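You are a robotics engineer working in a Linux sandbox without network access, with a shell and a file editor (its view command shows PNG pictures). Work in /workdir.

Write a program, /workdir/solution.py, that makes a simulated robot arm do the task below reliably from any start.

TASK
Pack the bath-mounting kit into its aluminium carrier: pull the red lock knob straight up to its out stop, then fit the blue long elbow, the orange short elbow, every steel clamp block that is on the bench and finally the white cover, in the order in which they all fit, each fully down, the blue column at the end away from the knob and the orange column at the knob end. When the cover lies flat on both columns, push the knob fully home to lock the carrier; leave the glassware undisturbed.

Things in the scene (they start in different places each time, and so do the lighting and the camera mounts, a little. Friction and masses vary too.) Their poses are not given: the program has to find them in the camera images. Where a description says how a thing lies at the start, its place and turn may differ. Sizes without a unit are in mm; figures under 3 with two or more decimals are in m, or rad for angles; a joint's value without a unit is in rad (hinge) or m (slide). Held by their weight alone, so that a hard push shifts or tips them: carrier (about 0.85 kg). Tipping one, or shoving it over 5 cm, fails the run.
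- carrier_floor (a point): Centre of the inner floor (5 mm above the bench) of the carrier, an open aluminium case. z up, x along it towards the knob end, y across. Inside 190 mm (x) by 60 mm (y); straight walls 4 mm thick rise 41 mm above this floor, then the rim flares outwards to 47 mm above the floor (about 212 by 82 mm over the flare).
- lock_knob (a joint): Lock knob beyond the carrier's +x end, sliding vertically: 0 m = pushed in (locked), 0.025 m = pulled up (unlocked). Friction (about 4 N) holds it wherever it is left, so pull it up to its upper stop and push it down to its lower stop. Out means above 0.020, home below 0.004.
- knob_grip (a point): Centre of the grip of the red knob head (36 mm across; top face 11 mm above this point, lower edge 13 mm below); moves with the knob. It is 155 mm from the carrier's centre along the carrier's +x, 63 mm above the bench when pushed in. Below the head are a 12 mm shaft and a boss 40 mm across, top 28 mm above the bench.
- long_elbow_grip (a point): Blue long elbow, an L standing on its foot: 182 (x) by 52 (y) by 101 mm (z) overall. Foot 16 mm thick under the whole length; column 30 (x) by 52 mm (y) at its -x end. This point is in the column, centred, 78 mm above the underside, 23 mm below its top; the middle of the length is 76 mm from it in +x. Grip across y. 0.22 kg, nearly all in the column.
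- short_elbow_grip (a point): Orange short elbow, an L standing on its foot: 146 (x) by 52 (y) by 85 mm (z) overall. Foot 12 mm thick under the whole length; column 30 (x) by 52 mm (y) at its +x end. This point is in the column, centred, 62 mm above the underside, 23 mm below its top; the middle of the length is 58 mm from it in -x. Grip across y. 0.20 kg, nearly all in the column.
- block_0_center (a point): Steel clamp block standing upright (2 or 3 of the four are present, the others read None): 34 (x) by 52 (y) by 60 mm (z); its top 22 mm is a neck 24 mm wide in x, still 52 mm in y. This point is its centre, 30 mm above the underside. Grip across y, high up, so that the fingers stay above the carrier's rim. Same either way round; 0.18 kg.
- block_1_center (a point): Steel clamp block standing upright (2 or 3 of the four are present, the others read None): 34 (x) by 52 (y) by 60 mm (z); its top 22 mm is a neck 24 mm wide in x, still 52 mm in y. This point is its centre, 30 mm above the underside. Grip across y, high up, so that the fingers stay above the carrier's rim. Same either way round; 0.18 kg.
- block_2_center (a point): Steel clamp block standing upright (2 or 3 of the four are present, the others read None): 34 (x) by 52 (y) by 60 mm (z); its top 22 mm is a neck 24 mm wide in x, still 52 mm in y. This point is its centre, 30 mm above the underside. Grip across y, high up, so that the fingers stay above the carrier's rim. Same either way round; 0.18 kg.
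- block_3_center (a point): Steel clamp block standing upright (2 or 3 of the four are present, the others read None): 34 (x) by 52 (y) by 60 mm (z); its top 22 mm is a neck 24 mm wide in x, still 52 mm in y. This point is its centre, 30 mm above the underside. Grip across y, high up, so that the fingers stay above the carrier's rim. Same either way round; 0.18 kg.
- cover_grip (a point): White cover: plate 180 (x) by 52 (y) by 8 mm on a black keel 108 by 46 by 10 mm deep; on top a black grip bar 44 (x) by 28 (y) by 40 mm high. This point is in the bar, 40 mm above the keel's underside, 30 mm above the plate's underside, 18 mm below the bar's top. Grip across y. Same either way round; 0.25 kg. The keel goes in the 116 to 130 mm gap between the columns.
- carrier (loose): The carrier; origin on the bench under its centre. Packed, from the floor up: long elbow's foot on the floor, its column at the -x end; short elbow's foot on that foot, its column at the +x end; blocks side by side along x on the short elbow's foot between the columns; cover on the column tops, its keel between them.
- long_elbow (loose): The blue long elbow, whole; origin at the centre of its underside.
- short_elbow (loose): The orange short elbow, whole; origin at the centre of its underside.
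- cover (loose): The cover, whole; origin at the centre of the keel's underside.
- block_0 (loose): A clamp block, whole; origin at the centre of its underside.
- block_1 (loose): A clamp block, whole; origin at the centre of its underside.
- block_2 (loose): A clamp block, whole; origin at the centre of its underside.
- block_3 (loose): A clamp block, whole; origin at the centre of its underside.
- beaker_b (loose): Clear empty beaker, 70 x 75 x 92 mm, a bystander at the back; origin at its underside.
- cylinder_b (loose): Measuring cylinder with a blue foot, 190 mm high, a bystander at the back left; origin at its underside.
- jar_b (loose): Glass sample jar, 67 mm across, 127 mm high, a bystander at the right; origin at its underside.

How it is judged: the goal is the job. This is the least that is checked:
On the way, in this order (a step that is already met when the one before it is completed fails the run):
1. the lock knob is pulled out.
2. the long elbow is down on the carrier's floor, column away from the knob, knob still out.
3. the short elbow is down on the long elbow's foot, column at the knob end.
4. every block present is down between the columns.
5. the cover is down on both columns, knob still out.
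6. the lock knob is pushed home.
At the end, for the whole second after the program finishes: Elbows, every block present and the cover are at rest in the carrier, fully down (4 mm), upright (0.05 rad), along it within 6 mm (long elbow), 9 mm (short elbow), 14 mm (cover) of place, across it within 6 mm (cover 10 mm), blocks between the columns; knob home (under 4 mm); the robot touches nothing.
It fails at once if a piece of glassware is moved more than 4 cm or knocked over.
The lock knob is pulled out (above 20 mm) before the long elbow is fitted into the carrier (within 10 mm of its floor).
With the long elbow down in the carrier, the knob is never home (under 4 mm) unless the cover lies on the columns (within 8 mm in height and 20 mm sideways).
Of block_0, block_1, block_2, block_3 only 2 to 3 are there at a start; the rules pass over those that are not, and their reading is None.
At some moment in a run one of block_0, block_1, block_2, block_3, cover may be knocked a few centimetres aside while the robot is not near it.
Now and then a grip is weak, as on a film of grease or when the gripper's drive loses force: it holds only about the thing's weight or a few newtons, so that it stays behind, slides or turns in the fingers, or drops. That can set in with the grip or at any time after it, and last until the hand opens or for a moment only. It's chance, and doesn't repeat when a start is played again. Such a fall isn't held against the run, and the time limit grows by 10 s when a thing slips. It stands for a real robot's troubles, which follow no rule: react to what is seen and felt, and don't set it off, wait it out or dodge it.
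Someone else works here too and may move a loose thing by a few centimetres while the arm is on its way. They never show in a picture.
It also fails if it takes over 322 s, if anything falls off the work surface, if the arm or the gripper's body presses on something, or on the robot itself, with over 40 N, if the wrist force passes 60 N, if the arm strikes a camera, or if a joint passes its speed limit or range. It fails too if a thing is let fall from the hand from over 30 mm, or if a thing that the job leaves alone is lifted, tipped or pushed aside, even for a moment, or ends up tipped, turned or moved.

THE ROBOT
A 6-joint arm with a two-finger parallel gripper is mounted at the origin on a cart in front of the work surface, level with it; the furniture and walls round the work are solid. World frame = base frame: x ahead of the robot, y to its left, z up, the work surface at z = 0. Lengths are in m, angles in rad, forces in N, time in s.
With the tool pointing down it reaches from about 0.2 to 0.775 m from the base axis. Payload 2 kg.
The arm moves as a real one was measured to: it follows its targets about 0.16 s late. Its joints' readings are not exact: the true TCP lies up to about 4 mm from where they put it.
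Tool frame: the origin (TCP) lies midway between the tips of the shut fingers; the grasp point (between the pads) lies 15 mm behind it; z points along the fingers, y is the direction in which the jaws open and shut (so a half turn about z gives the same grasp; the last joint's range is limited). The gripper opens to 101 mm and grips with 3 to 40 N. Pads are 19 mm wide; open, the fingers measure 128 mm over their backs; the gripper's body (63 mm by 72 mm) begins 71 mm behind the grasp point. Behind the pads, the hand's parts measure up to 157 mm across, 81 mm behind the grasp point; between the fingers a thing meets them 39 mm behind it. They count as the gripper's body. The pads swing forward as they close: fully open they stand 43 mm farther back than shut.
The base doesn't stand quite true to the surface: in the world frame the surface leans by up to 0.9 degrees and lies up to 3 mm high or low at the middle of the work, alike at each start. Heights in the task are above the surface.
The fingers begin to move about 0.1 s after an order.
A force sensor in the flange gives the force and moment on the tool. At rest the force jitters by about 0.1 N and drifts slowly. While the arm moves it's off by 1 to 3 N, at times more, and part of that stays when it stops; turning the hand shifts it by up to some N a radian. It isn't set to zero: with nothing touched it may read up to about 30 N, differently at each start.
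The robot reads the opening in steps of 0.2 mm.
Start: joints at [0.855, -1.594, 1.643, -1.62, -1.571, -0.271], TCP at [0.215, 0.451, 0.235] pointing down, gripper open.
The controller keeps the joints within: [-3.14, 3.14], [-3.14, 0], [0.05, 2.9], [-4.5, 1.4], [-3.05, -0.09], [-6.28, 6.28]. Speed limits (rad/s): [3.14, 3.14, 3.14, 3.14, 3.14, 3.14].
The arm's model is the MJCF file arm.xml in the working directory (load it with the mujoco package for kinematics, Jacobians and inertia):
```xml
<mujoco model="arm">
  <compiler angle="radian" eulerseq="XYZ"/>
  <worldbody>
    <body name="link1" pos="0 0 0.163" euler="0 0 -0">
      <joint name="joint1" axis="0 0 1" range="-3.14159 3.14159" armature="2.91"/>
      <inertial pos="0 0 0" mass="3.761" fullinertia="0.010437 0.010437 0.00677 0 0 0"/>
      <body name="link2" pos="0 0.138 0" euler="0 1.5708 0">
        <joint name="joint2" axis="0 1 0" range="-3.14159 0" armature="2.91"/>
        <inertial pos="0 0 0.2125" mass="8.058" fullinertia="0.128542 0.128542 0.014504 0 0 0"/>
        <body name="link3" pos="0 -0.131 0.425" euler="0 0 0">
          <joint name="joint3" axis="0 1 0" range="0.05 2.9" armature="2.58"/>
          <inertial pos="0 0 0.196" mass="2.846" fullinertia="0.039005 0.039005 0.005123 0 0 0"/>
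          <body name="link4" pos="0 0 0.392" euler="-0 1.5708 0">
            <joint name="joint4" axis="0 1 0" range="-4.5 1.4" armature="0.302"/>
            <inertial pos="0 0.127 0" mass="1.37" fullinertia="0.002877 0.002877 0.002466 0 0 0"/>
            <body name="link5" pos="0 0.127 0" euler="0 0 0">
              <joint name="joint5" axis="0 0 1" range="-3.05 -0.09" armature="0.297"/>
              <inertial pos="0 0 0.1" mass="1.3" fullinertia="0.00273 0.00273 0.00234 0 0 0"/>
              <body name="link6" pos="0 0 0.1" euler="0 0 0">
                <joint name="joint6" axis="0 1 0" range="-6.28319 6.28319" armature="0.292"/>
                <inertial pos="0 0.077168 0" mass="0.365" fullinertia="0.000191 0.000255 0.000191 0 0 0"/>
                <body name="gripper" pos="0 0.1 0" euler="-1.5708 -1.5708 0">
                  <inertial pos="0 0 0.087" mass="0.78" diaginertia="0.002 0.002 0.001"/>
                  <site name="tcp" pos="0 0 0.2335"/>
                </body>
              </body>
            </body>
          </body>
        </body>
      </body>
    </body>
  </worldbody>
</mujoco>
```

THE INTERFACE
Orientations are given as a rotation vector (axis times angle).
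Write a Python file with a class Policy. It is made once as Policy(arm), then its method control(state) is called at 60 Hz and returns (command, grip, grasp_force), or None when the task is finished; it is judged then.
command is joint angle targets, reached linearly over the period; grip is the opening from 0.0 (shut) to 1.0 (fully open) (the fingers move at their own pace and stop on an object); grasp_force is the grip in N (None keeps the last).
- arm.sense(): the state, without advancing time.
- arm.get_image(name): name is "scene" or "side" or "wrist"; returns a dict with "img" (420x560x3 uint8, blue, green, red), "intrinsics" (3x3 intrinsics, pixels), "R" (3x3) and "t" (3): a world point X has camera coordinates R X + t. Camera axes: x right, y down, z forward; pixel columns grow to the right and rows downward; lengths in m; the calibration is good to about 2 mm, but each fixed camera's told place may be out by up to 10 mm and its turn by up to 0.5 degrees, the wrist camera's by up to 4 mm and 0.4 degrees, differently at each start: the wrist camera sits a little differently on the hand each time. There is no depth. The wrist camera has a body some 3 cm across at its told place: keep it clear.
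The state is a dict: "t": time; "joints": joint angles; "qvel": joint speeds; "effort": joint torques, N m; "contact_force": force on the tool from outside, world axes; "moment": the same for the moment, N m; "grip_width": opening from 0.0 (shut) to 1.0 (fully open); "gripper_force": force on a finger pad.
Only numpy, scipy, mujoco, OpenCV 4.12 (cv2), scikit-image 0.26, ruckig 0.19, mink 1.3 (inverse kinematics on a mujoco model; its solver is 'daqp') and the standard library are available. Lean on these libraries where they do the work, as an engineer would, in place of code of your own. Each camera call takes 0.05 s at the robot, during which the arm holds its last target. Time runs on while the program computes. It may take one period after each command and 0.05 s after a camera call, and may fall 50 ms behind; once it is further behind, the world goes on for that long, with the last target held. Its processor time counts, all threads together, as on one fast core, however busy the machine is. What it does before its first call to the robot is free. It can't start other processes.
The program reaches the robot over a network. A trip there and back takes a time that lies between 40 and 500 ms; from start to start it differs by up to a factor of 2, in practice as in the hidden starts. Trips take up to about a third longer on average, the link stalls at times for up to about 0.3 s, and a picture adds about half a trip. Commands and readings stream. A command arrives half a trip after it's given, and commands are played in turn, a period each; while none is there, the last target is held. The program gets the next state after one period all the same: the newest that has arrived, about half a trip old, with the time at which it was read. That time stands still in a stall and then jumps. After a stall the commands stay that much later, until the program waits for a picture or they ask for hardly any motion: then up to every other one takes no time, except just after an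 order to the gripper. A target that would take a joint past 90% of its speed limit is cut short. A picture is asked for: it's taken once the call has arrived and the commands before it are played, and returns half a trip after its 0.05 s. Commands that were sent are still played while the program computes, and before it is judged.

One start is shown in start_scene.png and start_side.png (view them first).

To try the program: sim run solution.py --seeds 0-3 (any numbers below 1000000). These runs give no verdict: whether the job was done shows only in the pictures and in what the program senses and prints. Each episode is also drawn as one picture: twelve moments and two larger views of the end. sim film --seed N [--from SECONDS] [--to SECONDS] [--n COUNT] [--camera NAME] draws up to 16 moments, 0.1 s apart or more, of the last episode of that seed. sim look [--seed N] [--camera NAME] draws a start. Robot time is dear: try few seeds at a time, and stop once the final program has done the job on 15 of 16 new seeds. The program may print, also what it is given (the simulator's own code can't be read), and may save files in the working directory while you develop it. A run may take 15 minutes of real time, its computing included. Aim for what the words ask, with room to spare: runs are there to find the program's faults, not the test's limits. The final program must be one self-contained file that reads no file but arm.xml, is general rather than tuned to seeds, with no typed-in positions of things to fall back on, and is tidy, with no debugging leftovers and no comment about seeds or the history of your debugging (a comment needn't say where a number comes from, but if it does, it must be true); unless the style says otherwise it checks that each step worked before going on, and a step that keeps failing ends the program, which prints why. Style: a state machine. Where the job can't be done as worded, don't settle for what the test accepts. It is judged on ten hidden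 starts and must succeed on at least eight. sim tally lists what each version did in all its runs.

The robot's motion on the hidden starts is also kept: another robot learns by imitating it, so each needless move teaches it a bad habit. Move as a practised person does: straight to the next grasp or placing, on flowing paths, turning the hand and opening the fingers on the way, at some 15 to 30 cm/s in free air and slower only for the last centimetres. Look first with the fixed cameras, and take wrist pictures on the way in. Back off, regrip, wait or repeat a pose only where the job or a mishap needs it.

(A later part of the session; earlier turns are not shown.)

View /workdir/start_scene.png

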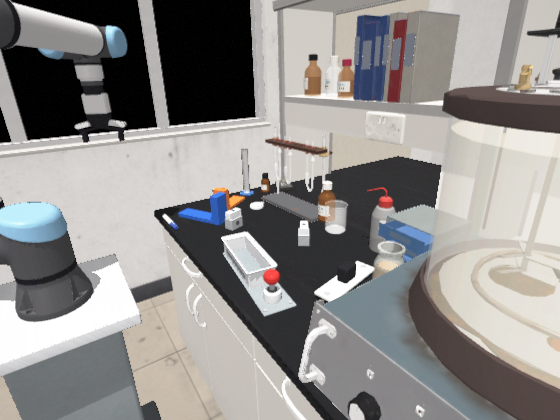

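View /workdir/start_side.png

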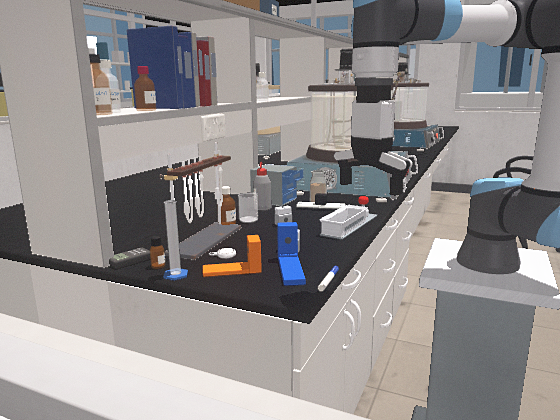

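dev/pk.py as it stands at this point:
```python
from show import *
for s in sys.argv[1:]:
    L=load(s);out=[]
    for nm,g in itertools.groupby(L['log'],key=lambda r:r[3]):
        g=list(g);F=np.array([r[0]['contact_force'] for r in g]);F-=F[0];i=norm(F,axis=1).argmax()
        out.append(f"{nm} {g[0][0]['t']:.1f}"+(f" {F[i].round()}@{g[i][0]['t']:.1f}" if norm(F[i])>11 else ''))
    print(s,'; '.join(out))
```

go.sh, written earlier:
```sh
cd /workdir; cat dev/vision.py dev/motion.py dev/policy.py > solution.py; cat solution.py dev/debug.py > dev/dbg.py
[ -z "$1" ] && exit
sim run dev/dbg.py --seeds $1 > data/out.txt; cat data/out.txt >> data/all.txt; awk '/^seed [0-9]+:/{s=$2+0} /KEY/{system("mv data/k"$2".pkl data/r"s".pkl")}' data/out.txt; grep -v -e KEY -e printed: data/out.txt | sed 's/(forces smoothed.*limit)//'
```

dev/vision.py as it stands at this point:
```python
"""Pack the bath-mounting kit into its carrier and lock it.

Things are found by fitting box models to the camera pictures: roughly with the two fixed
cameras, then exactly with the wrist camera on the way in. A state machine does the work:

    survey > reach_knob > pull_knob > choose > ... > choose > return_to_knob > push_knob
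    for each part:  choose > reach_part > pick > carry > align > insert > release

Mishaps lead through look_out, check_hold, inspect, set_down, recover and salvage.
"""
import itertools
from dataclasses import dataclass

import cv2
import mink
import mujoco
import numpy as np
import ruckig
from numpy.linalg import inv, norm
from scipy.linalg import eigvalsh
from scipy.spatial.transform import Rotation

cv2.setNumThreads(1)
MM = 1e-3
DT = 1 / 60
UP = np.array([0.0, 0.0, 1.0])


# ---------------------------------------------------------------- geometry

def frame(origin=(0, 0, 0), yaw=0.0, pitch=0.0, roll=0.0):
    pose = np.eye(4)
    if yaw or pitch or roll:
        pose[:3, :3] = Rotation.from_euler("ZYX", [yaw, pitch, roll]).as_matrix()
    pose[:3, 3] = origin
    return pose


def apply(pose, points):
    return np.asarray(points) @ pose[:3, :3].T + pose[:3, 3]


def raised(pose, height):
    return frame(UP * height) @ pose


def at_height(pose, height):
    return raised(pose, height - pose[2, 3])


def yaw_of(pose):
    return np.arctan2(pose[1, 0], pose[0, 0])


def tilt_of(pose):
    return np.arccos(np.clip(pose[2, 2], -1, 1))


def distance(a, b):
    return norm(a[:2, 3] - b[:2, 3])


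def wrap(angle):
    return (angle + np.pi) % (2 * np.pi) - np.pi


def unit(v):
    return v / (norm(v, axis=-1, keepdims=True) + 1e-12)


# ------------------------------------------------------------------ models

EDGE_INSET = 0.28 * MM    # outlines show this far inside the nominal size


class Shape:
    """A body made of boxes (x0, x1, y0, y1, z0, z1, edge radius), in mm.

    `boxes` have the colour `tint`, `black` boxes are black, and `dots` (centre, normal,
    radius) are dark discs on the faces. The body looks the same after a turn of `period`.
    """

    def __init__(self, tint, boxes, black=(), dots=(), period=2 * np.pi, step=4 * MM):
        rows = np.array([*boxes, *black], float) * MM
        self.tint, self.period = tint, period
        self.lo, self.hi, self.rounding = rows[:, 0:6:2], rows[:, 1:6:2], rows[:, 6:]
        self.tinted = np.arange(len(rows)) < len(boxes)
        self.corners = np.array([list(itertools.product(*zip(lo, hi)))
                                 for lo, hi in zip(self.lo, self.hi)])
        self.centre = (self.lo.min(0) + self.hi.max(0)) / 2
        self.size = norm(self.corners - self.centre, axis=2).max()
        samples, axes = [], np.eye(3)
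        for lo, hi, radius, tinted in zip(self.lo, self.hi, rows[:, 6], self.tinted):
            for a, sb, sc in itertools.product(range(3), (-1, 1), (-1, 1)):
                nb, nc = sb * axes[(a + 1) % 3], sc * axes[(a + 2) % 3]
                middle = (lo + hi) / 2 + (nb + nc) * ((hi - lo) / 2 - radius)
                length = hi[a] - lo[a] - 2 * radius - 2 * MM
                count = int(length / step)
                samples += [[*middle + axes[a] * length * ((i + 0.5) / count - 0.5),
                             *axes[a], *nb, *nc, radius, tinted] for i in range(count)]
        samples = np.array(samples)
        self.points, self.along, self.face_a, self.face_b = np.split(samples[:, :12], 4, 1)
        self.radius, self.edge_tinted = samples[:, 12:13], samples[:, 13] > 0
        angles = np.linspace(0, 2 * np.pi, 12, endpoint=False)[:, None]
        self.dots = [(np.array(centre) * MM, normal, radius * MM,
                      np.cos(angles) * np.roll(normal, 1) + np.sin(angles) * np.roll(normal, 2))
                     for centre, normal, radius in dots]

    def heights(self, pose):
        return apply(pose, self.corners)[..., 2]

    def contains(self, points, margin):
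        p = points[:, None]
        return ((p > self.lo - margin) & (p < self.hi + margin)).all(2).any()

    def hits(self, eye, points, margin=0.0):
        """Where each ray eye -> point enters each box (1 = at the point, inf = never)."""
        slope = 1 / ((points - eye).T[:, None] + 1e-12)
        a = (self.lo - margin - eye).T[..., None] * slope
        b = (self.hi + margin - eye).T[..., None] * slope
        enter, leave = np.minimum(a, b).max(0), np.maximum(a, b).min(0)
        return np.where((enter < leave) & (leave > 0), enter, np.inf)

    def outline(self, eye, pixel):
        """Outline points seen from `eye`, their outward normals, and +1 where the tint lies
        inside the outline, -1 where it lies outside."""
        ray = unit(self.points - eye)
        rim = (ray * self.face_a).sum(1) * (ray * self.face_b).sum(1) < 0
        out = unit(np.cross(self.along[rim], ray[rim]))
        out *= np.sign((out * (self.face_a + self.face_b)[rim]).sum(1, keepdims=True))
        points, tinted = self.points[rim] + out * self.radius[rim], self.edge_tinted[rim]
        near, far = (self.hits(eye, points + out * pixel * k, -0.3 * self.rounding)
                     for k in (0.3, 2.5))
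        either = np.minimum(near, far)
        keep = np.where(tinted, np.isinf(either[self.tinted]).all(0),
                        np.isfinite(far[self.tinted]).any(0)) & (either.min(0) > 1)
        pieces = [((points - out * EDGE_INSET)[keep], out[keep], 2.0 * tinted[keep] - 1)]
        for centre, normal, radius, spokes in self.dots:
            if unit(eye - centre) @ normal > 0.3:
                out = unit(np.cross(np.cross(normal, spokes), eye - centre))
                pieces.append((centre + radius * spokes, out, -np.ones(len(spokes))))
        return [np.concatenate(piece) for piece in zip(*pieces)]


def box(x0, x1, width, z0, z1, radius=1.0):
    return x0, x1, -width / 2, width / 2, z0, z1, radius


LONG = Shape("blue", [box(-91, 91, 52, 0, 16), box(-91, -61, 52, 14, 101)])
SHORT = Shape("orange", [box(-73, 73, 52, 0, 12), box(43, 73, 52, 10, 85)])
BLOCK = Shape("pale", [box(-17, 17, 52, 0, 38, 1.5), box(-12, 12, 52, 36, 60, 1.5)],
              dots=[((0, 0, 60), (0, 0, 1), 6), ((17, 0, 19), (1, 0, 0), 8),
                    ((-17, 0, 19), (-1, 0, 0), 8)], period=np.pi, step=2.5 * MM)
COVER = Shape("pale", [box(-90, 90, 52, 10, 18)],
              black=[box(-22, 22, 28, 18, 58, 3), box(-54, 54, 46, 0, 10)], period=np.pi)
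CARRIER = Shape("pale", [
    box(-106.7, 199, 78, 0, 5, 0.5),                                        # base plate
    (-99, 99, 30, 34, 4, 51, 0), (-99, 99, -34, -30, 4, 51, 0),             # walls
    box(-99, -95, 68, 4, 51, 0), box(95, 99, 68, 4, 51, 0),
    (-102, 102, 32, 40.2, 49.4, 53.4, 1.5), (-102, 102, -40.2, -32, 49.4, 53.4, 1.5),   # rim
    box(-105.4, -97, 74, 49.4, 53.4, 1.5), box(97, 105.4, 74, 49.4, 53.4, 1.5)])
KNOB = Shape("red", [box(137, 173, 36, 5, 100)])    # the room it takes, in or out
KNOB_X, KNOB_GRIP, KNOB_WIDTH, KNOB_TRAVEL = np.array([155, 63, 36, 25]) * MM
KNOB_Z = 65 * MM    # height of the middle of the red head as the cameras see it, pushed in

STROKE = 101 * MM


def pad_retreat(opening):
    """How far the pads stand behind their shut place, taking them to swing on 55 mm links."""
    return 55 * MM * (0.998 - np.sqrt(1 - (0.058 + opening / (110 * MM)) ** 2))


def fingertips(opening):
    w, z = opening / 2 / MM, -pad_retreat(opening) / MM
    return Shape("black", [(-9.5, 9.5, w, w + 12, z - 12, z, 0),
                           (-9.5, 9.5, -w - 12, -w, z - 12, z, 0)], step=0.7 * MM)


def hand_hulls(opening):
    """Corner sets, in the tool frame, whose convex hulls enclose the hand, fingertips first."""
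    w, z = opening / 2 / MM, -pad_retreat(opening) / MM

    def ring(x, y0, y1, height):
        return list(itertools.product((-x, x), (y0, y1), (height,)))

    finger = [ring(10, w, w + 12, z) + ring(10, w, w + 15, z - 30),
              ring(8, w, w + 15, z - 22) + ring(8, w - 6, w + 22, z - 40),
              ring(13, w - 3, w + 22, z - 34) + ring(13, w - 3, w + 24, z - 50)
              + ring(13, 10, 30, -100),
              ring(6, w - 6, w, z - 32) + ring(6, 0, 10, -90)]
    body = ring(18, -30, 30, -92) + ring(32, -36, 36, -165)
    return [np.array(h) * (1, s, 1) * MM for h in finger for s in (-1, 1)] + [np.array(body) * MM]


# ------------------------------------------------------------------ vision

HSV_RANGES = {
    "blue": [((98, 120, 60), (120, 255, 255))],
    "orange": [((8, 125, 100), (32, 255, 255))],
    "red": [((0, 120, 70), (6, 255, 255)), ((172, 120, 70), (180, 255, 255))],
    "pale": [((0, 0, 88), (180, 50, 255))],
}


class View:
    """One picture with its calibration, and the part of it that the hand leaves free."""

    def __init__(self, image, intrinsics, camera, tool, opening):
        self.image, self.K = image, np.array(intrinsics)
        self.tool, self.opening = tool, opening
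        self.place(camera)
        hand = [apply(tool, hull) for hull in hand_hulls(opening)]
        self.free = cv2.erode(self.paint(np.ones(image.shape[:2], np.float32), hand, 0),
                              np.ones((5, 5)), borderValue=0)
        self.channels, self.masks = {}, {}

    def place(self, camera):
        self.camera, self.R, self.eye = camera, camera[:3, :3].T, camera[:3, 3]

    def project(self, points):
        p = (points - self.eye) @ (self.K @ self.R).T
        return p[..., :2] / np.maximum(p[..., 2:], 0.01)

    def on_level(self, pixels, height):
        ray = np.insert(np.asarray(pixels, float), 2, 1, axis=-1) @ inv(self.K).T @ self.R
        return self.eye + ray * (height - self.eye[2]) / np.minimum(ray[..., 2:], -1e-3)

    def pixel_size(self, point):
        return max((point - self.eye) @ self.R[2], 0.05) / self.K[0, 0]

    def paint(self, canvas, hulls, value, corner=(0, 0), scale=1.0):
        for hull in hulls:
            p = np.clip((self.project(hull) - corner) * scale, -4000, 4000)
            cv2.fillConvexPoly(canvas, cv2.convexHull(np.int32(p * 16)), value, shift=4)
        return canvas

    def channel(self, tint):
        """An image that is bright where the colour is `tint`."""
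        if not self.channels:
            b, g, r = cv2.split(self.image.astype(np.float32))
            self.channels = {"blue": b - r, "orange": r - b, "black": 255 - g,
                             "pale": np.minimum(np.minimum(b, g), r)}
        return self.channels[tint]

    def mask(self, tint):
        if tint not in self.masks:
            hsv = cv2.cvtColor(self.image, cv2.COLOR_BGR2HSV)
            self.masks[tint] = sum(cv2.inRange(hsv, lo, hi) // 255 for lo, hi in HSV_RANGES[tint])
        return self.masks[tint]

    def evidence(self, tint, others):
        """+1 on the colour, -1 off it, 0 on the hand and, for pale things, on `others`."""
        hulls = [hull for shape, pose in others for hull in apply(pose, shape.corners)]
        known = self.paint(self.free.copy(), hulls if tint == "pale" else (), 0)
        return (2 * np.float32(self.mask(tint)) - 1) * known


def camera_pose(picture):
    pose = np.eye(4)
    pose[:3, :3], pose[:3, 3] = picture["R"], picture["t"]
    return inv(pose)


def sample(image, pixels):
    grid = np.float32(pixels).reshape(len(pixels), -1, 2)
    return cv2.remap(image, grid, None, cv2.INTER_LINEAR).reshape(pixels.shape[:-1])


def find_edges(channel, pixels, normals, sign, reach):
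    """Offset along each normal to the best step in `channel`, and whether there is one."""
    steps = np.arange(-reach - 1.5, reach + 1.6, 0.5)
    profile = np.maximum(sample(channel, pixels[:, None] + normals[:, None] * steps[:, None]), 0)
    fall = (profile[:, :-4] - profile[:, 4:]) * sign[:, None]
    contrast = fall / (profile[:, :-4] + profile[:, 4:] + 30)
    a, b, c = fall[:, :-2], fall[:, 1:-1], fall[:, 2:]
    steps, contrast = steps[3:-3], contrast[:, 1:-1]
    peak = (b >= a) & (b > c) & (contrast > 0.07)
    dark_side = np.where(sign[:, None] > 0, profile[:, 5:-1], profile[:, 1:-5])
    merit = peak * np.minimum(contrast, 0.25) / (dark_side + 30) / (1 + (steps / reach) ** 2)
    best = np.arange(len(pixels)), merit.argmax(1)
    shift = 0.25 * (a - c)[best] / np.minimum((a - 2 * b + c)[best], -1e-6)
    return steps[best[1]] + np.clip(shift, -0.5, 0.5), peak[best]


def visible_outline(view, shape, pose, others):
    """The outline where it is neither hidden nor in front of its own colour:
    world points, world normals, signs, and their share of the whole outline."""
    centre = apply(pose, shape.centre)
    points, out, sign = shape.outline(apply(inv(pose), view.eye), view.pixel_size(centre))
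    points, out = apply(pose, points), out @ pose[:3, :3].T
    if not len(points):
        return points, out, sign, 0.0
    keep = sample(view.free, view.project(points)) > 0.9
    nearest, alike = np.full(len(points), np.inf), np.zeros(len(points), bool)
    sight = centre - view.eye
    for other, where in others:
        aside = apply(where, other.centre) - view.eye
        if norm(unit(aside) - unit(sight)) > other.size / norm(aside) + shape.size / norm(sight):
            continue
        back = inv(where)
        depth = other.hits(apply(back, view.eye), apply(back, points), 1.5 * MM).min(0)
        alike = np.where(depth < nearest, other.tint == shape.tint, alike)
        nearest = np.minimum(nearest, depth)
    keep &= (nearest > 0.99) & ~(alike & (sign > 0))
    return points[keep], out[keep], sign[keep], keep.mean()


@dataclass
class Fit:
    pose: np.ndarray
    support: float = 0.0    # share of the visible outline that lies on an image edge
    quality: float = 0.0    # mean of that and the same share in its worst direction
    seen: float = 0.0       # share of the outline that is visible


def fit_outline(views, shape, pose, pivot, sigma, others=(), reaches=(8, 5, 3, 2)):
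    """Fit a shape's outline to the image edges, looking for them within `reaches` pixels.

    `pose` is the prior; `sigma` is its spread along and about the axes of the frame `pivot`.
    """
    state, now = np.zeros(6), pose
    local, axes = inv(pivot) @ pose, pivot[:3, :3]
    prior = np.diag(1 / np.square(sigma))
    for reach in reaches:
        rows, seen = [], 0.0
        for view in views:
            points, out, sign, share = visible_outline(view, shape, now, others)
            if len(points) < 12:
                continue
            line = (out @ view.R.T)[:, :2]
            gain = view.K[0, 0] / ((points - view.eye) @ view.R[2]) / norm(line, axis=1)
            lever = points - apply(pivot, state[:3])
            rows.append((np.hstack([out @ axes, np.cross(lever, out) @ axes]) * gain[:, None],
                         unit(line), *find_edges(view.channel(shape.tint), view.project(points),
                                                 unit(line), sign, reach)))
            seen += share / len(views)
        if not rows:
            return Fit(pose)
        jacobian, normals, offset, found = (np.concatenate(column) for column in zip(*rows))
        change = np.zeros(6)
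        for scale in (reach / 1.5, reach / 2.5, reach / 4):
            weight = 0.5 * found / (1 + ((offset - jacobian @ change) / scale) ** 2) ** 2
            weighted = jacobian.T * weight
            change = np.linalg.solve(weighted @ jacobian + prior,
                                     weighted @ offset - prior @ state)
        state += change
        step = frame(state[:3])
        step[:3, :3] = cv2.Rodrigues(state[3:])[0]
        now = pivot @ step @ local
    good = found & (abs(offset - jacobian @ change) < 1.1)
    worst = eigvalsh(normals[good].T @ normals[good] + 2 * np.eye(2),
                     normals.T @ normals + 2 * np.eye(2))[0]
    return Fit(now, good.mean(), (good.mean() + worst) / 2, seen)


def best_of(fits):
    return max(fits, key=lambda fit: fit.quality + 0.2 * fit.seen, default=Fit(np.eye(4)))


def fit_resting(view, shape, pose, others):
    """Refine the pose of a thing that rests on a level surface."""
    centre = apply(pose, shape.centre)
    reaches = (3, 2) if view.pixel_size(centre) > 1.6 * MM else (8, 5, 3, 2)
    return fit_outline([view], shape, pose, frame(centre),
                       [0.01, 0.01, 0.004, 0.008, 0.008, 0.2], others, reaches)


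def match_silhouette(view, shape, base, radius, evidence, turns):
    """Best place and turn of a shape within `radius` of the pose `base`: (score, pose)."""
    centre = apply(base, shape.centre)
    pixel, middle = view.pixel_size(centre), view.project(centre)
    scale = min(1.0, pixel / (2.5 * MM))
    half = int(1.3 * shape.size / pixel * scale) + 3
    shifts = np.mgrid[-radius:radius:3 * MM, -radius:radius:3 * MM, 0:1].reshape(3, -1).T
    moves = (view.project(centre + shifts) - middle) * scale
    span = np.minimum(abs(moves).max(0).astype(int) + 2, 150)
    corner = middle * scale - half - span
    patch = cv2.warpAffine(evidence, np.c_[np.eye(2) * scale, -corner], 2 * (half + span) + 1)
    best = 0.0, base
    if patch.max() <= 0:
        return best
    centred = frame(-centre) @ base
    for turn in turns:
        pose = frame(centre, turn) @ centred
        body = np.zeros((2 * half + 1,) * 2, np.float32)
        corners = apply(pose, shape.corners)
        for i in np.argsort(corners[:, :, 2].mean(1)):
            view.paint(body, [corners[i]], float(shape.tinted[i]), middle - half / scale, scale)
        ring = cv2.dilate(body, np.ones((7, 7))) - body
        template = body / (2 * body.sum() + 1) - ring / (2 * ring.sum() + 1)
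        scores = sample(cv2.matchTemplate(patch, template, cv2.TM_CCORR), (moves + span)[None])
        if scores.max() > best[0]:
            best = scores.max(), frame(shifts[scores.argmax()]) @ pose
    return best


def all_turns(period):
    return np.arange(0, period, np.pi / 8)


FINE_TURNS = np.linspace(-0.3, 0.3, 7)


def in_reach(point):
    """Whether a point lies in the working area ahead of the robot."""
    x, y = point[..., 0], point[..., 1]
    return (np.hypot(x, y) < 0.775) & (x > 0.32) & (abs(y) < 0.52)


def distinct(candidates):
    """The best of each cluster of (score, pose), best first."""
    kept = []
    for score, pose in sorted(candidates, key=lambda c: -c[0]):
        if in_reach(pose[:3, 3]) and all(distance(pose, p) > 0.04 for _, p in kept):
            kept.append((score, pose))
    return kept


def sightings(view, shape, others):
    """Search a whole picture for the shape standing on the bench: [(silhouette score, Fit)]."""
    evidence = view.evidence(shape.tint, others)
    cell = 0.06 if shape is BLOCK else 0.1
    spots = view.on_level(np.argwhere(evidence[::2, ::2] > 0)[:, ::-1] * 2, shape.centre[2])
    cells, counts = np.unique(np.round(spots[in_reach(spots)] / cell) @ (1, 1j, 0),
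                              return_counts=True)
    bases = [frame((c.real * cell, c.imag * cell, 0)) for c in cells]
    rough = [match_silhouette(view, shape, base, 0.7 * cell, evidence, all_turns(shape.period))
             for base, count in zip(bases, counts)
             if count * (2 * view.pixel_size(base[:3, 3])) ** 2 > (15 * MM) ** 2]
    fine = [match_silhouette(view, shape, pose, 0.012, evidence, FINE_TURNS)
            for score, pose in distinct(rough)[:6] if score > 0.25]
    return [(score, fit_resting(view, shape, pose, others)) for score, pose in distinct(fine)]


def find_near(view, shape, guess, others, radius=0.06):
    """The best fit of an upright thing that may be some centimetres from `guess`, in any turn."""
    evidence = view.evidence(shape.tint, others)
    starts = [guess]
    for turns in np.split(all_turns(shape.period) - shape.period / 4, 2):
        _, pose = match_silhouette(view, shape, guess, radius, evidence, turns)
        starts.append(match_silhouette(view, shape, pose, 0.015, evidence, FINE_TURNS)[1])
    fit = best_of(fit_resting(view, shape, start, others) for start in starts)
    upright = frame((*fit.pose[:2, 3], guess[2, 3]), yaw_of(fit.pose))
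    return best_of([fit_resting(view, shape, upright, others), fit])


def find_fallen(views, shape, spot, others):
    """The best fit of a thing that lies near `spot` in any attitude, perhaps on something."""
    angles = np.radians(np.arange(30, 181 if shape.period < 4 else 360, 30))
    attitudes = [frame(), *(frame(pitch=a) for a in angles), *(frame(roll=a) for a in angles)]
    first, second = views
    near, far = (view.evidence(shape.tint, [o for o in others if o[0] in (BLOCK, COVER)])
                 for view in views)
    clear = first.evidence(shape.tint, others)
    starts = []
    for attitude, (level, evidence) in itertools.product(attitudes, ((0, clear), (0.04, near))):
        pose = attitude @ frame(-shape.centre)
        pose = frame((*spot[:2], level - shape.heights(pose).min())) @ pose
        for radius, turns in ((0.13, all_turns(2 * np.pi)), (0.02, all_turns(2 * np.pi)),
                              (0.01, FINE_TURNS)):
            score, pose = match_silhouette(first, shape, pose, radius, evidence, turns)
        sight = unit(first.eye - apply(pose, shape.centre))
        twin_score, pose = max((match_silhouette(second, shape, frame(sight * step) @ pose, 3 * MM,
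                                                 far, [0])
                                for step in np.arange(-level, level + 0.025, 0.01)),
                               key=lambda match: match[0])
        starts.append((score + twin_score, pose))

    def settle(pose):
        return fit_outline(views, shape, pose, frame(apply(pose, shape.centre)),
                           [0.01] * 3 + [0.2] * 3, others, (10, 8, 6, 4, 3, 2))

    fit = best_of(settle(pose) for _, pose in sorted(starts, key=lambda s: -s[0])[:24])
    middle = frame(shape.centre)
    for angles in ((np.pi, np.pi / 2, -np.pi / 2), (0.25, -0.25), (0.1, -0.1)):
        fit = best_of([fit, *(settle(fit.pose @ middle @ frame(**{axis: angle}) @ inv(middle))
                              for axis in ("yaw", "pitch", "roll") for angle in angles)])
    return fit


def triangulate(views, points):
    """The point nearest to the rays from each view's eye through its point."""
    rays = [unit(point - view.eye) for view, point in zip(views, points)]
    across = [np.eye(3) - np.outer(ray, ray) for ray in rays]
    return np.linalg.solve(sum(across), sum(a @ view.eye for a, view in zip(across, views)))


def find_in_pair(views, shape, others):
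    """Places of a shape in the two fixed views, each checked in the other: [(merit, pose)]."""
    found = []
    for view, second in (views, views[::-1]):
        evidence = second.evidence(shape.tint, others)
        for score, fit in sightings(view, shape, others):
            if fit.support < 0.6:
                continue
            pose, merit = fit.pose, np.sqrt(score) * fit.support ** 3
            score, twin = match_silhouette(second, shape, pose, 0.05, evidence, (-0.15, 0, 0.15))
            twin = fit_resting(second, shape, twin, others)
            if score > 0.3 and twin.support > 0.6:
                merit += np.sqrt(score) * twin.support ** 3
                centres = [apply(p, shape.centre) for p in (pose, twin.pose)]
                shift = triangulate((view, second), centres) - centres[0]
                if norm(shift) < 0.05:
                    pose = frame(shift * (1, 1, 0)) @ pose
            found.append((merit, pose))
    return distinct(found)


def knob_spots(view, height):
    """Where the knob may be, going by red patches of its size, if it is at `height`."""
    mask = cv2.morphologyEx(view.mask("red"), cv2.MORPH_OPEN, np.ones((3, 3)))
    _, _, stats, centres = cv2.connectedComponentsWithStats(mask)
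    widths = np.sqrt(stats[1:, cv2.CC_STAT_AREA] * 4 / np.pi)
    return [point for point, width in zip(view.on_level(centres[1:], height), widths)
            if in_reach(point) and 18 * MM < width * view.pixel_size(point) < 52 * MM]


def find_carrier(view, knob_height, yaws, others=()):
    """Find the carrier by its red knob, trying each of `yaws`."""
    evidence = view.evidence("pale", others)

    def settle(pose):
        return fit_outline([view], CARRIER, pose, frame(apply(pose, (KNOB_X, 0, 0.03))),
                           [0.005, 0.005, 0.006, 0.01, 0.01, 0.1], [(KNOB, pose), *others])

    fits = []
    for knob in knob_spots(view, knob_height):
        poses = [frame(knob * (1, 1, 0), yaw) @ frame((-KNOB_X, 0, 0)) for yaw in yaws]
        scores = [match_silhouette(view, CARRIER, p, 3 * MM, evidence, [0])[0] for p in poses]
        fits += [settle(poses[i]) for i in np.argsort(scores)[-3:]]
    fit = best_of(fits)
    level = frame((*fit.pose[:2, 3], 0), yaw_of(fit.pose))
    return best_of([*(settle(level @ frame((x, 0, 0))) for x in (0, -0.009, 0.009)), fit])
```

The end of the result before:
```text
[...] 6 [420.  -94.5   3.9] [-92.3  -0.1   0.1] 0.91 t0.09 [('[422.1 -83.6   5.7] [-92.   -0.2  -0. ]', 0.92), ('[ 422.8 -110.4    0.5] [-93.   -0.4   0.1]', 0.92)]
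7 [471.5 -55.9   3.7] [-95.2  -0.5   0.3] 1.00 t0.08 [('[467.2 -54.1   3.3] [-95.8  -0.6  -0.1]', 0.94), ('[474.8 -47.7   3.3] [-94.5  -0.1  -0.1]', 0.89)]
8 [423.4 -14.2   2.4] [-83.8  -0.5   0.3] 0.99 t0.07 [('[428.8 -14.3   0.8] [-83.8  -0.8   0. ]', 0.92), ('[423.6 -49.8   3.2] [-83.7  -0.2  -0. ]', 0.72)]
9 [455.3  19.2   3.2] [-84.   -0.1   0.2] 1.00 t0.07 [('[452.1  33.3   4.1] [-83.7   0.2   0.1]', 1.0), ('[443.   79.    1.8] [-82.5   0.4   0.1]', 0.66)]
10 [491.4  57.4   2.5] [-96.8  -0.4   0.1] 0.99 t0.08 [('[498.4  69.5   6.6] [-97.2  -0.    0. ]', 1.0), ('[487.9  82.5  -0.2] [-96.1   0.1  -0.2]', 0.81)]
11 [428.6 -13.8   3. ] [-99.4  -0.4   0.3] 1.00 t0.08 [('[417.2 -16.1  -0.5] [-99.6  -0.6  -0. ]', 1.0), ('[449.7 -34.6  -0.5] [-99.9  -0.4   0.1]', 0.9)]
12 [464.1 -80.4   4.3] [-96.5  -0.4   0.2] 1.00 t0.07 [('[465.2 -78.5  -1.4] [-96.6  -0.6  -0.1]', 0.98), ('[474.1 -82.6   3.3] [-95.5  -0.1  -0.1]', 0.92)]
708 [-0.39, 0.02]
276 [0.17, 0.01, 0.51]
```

```bash
cd /workdir; sed -i 's/((17, 0, 19)/((17.4, 0, 19)/; s/((-17, 0, 19)/((-17.4, 0, 19)/' dev/vision.py; bash dev/go.sh 6,7,9,13 | grep -v drawn; python dev/pk.py 6 13
```

```text
seed 6: ran (62.11 s, 1.72 s of it while the program computed)
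  peaks : {'wrist_N': 25.18, 'joint_speed': 0.68}; upsets: ['block_0 knocked at 20.6 s']
    29.4 s: the carrier has moved
    30.6 s: the carrier is not to be seen
      30.6 v12 inspect -> carry [ 523.1 -124.6  210.7] [88.   1.3 -0.1]
    The kit is packed and locked.
    k-2.7 k21.9 h1.00 c1.00 [lo 0.3] h1.00 c1.00 [sh -0.3] h0.98 c0.41 h1.00 h1.00 c0.43 [cl -0.8] h1.00 c1.00 [cl -0.8] h1.00 c1.00 [cl 0.5] h0.95 c1.00 [co 1.6] c1.00 k22.6 k-1.6
seed 7: ran (79.78 s, 4.69 s of it while the program computed)
  peaks : {'wrist_N': 24.29, 'joint_speed': 0.75}; upsets: ['block_1 knocked at 47.1 s']
    10.2 s: the grip on the long elbow gave way
      10.4 v6 check_hold -> recover [ 436.3 -376.6   26.9] [56.6 -0.  -0.4]
      not seated long elbow [323.5  -5.1   0.8] [151.8  -0.3   0. ]
      12.1 v7 recover -> reach_part [ 436.8 -377.5    7. ] [56.5  0.  -0.4]
    32.0 s: the grip on the clamp block gave way
      v15 hold clamp block 0.41 0.99 [  0.3   0.  -30.6] [-0.1  0.2  0. ]
      32.4 v15 check_hold -> set_down [639.9  34.    3. ] [142.6   0.5  -0. ]
      33.5 v15 set_down -> recover [639.8  33.9  45. ] [142.6   0.4  -0. ]
      not seated clamp block [-115.5  169.5   -2.4] [-121.9   -0.2   -0.3]
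      35.0 v16 recover -> pick [649.5  45.2   1. ] [143.3   0.2   0. ]
    38.5 s: the carrier has moved
    39.7 s: the carrier is not to be seen
      39.7 v18 inspect -> carry [573.2 -89.4 211.7] [85.2  1.1 -0.2]
    41.0 s: the carrier has moved
    42.2 s: the carrier is not to be seen
      42.2 v20 inspect -> carry [573.6 -89.6 212.4] [85.2  1.3 -0.2]
      not seated clamp block [ 2.5  0.1 67.9] [-180.    0.    0.]
      v24 hold clamp block 0.10 0.87 [11.5  0.1  6.4] [  0.  -17.1   0. ]
      not seated clamp block [-8.4  1.  65.3] [-180.   -17.    -0.1]
    52.0 s: the clamp block did not go fully down
    53.7 s: the carrier is not to be seen
      v25 hold clamp block 0.85 0.85 [ 5.9 -0.3  1.6] [-0.  -5.8 -0. ]
      53.7 v25 inspect -> set_down [573.9 -73.8 220.1] [ 85.3 -22.7  -0.3]
      56.6 v25 set_down -> recover [ 696.8 -149.     8.5] [114.5   0.    0. ]
      not seated clamp block [ 75.  233.4  -1.3] [-150.9   -0.4   -0. ]
      58.3 v26 recover -> pick [ 697.6 -149.5    3.8] [114.4   0.1  -0. ]
      v31 hold cover 0.83 0.86 [0.  0.1 0. ] [0.  0.1 0. ]
    The kit is packed and locked.
    k-3.2 k21.5 [lo -4.5] h1.00 c1.00 [lo -0.0] h1.00 c1.00 [sh 0.0] h0.41 [cl -35.4] h0.97 c0.37 h1.00 h0.98 c0.42 h1.00 h0.98 c0.43 [cl -0.4] h0.96 c1.00 [cl 34.9] h0.10 [cl 30.3] [cl 1.7] h0.85 [cl -34.3] h1.00 c0.98 [cl -1.8] h0.83 c0.83 [co 1.2] c0.99 k21.4 k-2.3
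seed 9: ran (40.03 s, 2.36 s of it while the program computed)
  peaks : {'wrist_N': 23.15, 'joint_speed': 0.6}; upsets: ['long_elbow was moved 22 mm at 8.3 s']
      v11 hold clamp block 0.82 0.93 [-1.3  0.3 -1.6] [ 0.  -0.7  0. ]
    27.7 s: the carrier has moved
    29.1 s: the carrier is not to be seen
      29.1 v12 inspect -> carry [561.4   3.3 208. ] [96.3  0.1 -0.2]
    30.5 s: the carrier has moved
    31.8 s: the carrier is not to be seen
      31.8 v14 inspect -> carry [562.1   3.4 209.2] [96.3  0.5 -0.3]
    33.2 s: the carrier has moved
    34.5 s: the carrier is not to be seen
      34.5 v16 inspect -> carry [562.    3.6 209.5] [96.3  0.7 -0.3]
    35.8 s: the carrier has moved
    37.2 s: the carrier is not to be seen
      37.2 v18 inspect -> carry [561.    4.1 209.1] [96.3  0.7 -0.4]
    38.6 s: the carrier has moved
    Stopped the carrier has moved, 5 times
    k0.1 k24.6 h1.00 c0.73 [lo -0.4] h1.00 c1.00 [sh 2.4] h0.82 c0.39 h1.00 h0.98 c0.42 h1.00 h0.87 c0.42 h1.00 h0.91 c0.42 h1.00 h0.87 c0.42
seed 13: ran (41.99 s, 3.09 s of it while the program computed)
  peaks : {'wrist_N': 24.61, 'joint_speed': 0.6}; upsets: ['long_elbow was moved 32 mm at 2.0 s']
    30.4 s: the carrier has moved
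    31.6 s: the carrier is not to be seen
      31.6 v14 inspect -> carry [ 539.4 -122.8  211.1] [85.7  0.8 -0.3]
    32.9 s: the carrier has moved
    34.1 s: the carrier is not to be seen
      34.1 v16 inspect -> carry [ 539.2 -122.5  211.3] [85.6  1.  -0.4]
    35.4 s: the carrier has moved
    36.6 s: the carrier is not to be seen
      36.6 v18 inspect -> carry [ 539.2 -122.4  211.4] [85.6  1.  -0.5]
    37.9 s: the carrier has moved
    39.1 s: the carrier is not to be seen
      39.1 v20 inspect -> carry [ 539.2 -122.4  211.4] [85.6  1.1 -0.6]
    40.6 s: the carrier has moved
    Stopped the carrier has moved, 5 times
    k-0.3 k24.3 h1.00 c0.82 [lo 2.6] h1.00 c1.00 [sh 1.8] h0.96 c0.40 h1.00 h1.00 c0.41 h1.00 h1.00 c0.39 h1.00 h1.00 c0.38 h1.00 h1.00 c0.38
4 run
6 survey 0.0; reach_knob 0.6; pull_knob 3.2; choose 6.8; reach_part 7.0; pick 10.0; carry 11.4; align 13.9; insert 14.2 [-3.  1. 11.]@16.1; release 16.1 [  3.  -1. -12.]@16.3; choose 16.3; reach_part 16.4; pick 18.3; carry 19.8; align 21.5; insert 21.9; release 23.7 [  4.  -1. -12.]@23.9; choose 23.9; reach_part 23.9; pick 25.5; carry 27.3; align 29.2; inspect 29.4; carry 30.4; align 31.7; insert 31.9; release 33.6; choose 33.9; reach_part 33.9; pick 35.5; carry 36.9 [  7.  -8. -18.]@38.6; align 38.7; insert 38.9 [-2.  2. 11.]@40.6; release 40.6; choose 40.9; reach_part 40.9; pick 42.7; carry 44.3 [  3.  -1. -20.]@44.9; align 46.5; insert 46.8; release 48.4 [-3.  2. 14.]@48.5; choose 48.7; reach_part 48.7; pick 50.4; carry 51.8 [  6.  -0. -25.]@52.2; align 53.6; insert 53.8; release 54.7 [-2.  2. 13.]@54.8; return_to_knob 54.9; push_knob 57.1 [-7.  7. 25.]@59.6
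13 survey 0.0; reach_knob 0.6; pull_knob 3.2; choose 6.7; reach_part 7.0; pick 8.9; carry 10.4; align 12.8; insert 13.0; release 15.0 [  4.  -1. -18.]@15.3; choose 15.4; reach_part 15.4; pick 17.6 [-3. -1. 15.]@19.2; carry 19.2; align 21.9; insert 22.3; release 24.1; choose 24.5; reach_part 25.8; pick 26.9; carry 28.5 [  4.  -2. -20.]@29.0; align 30.2; inspect 30.4; carry 31.4; align 32.7; inspect 32.9; carry 33.9; align 35.2; inspect 35.4; carry 36.5; align 37.7; inspect 37.9; carry 38.9; align 40.3
```

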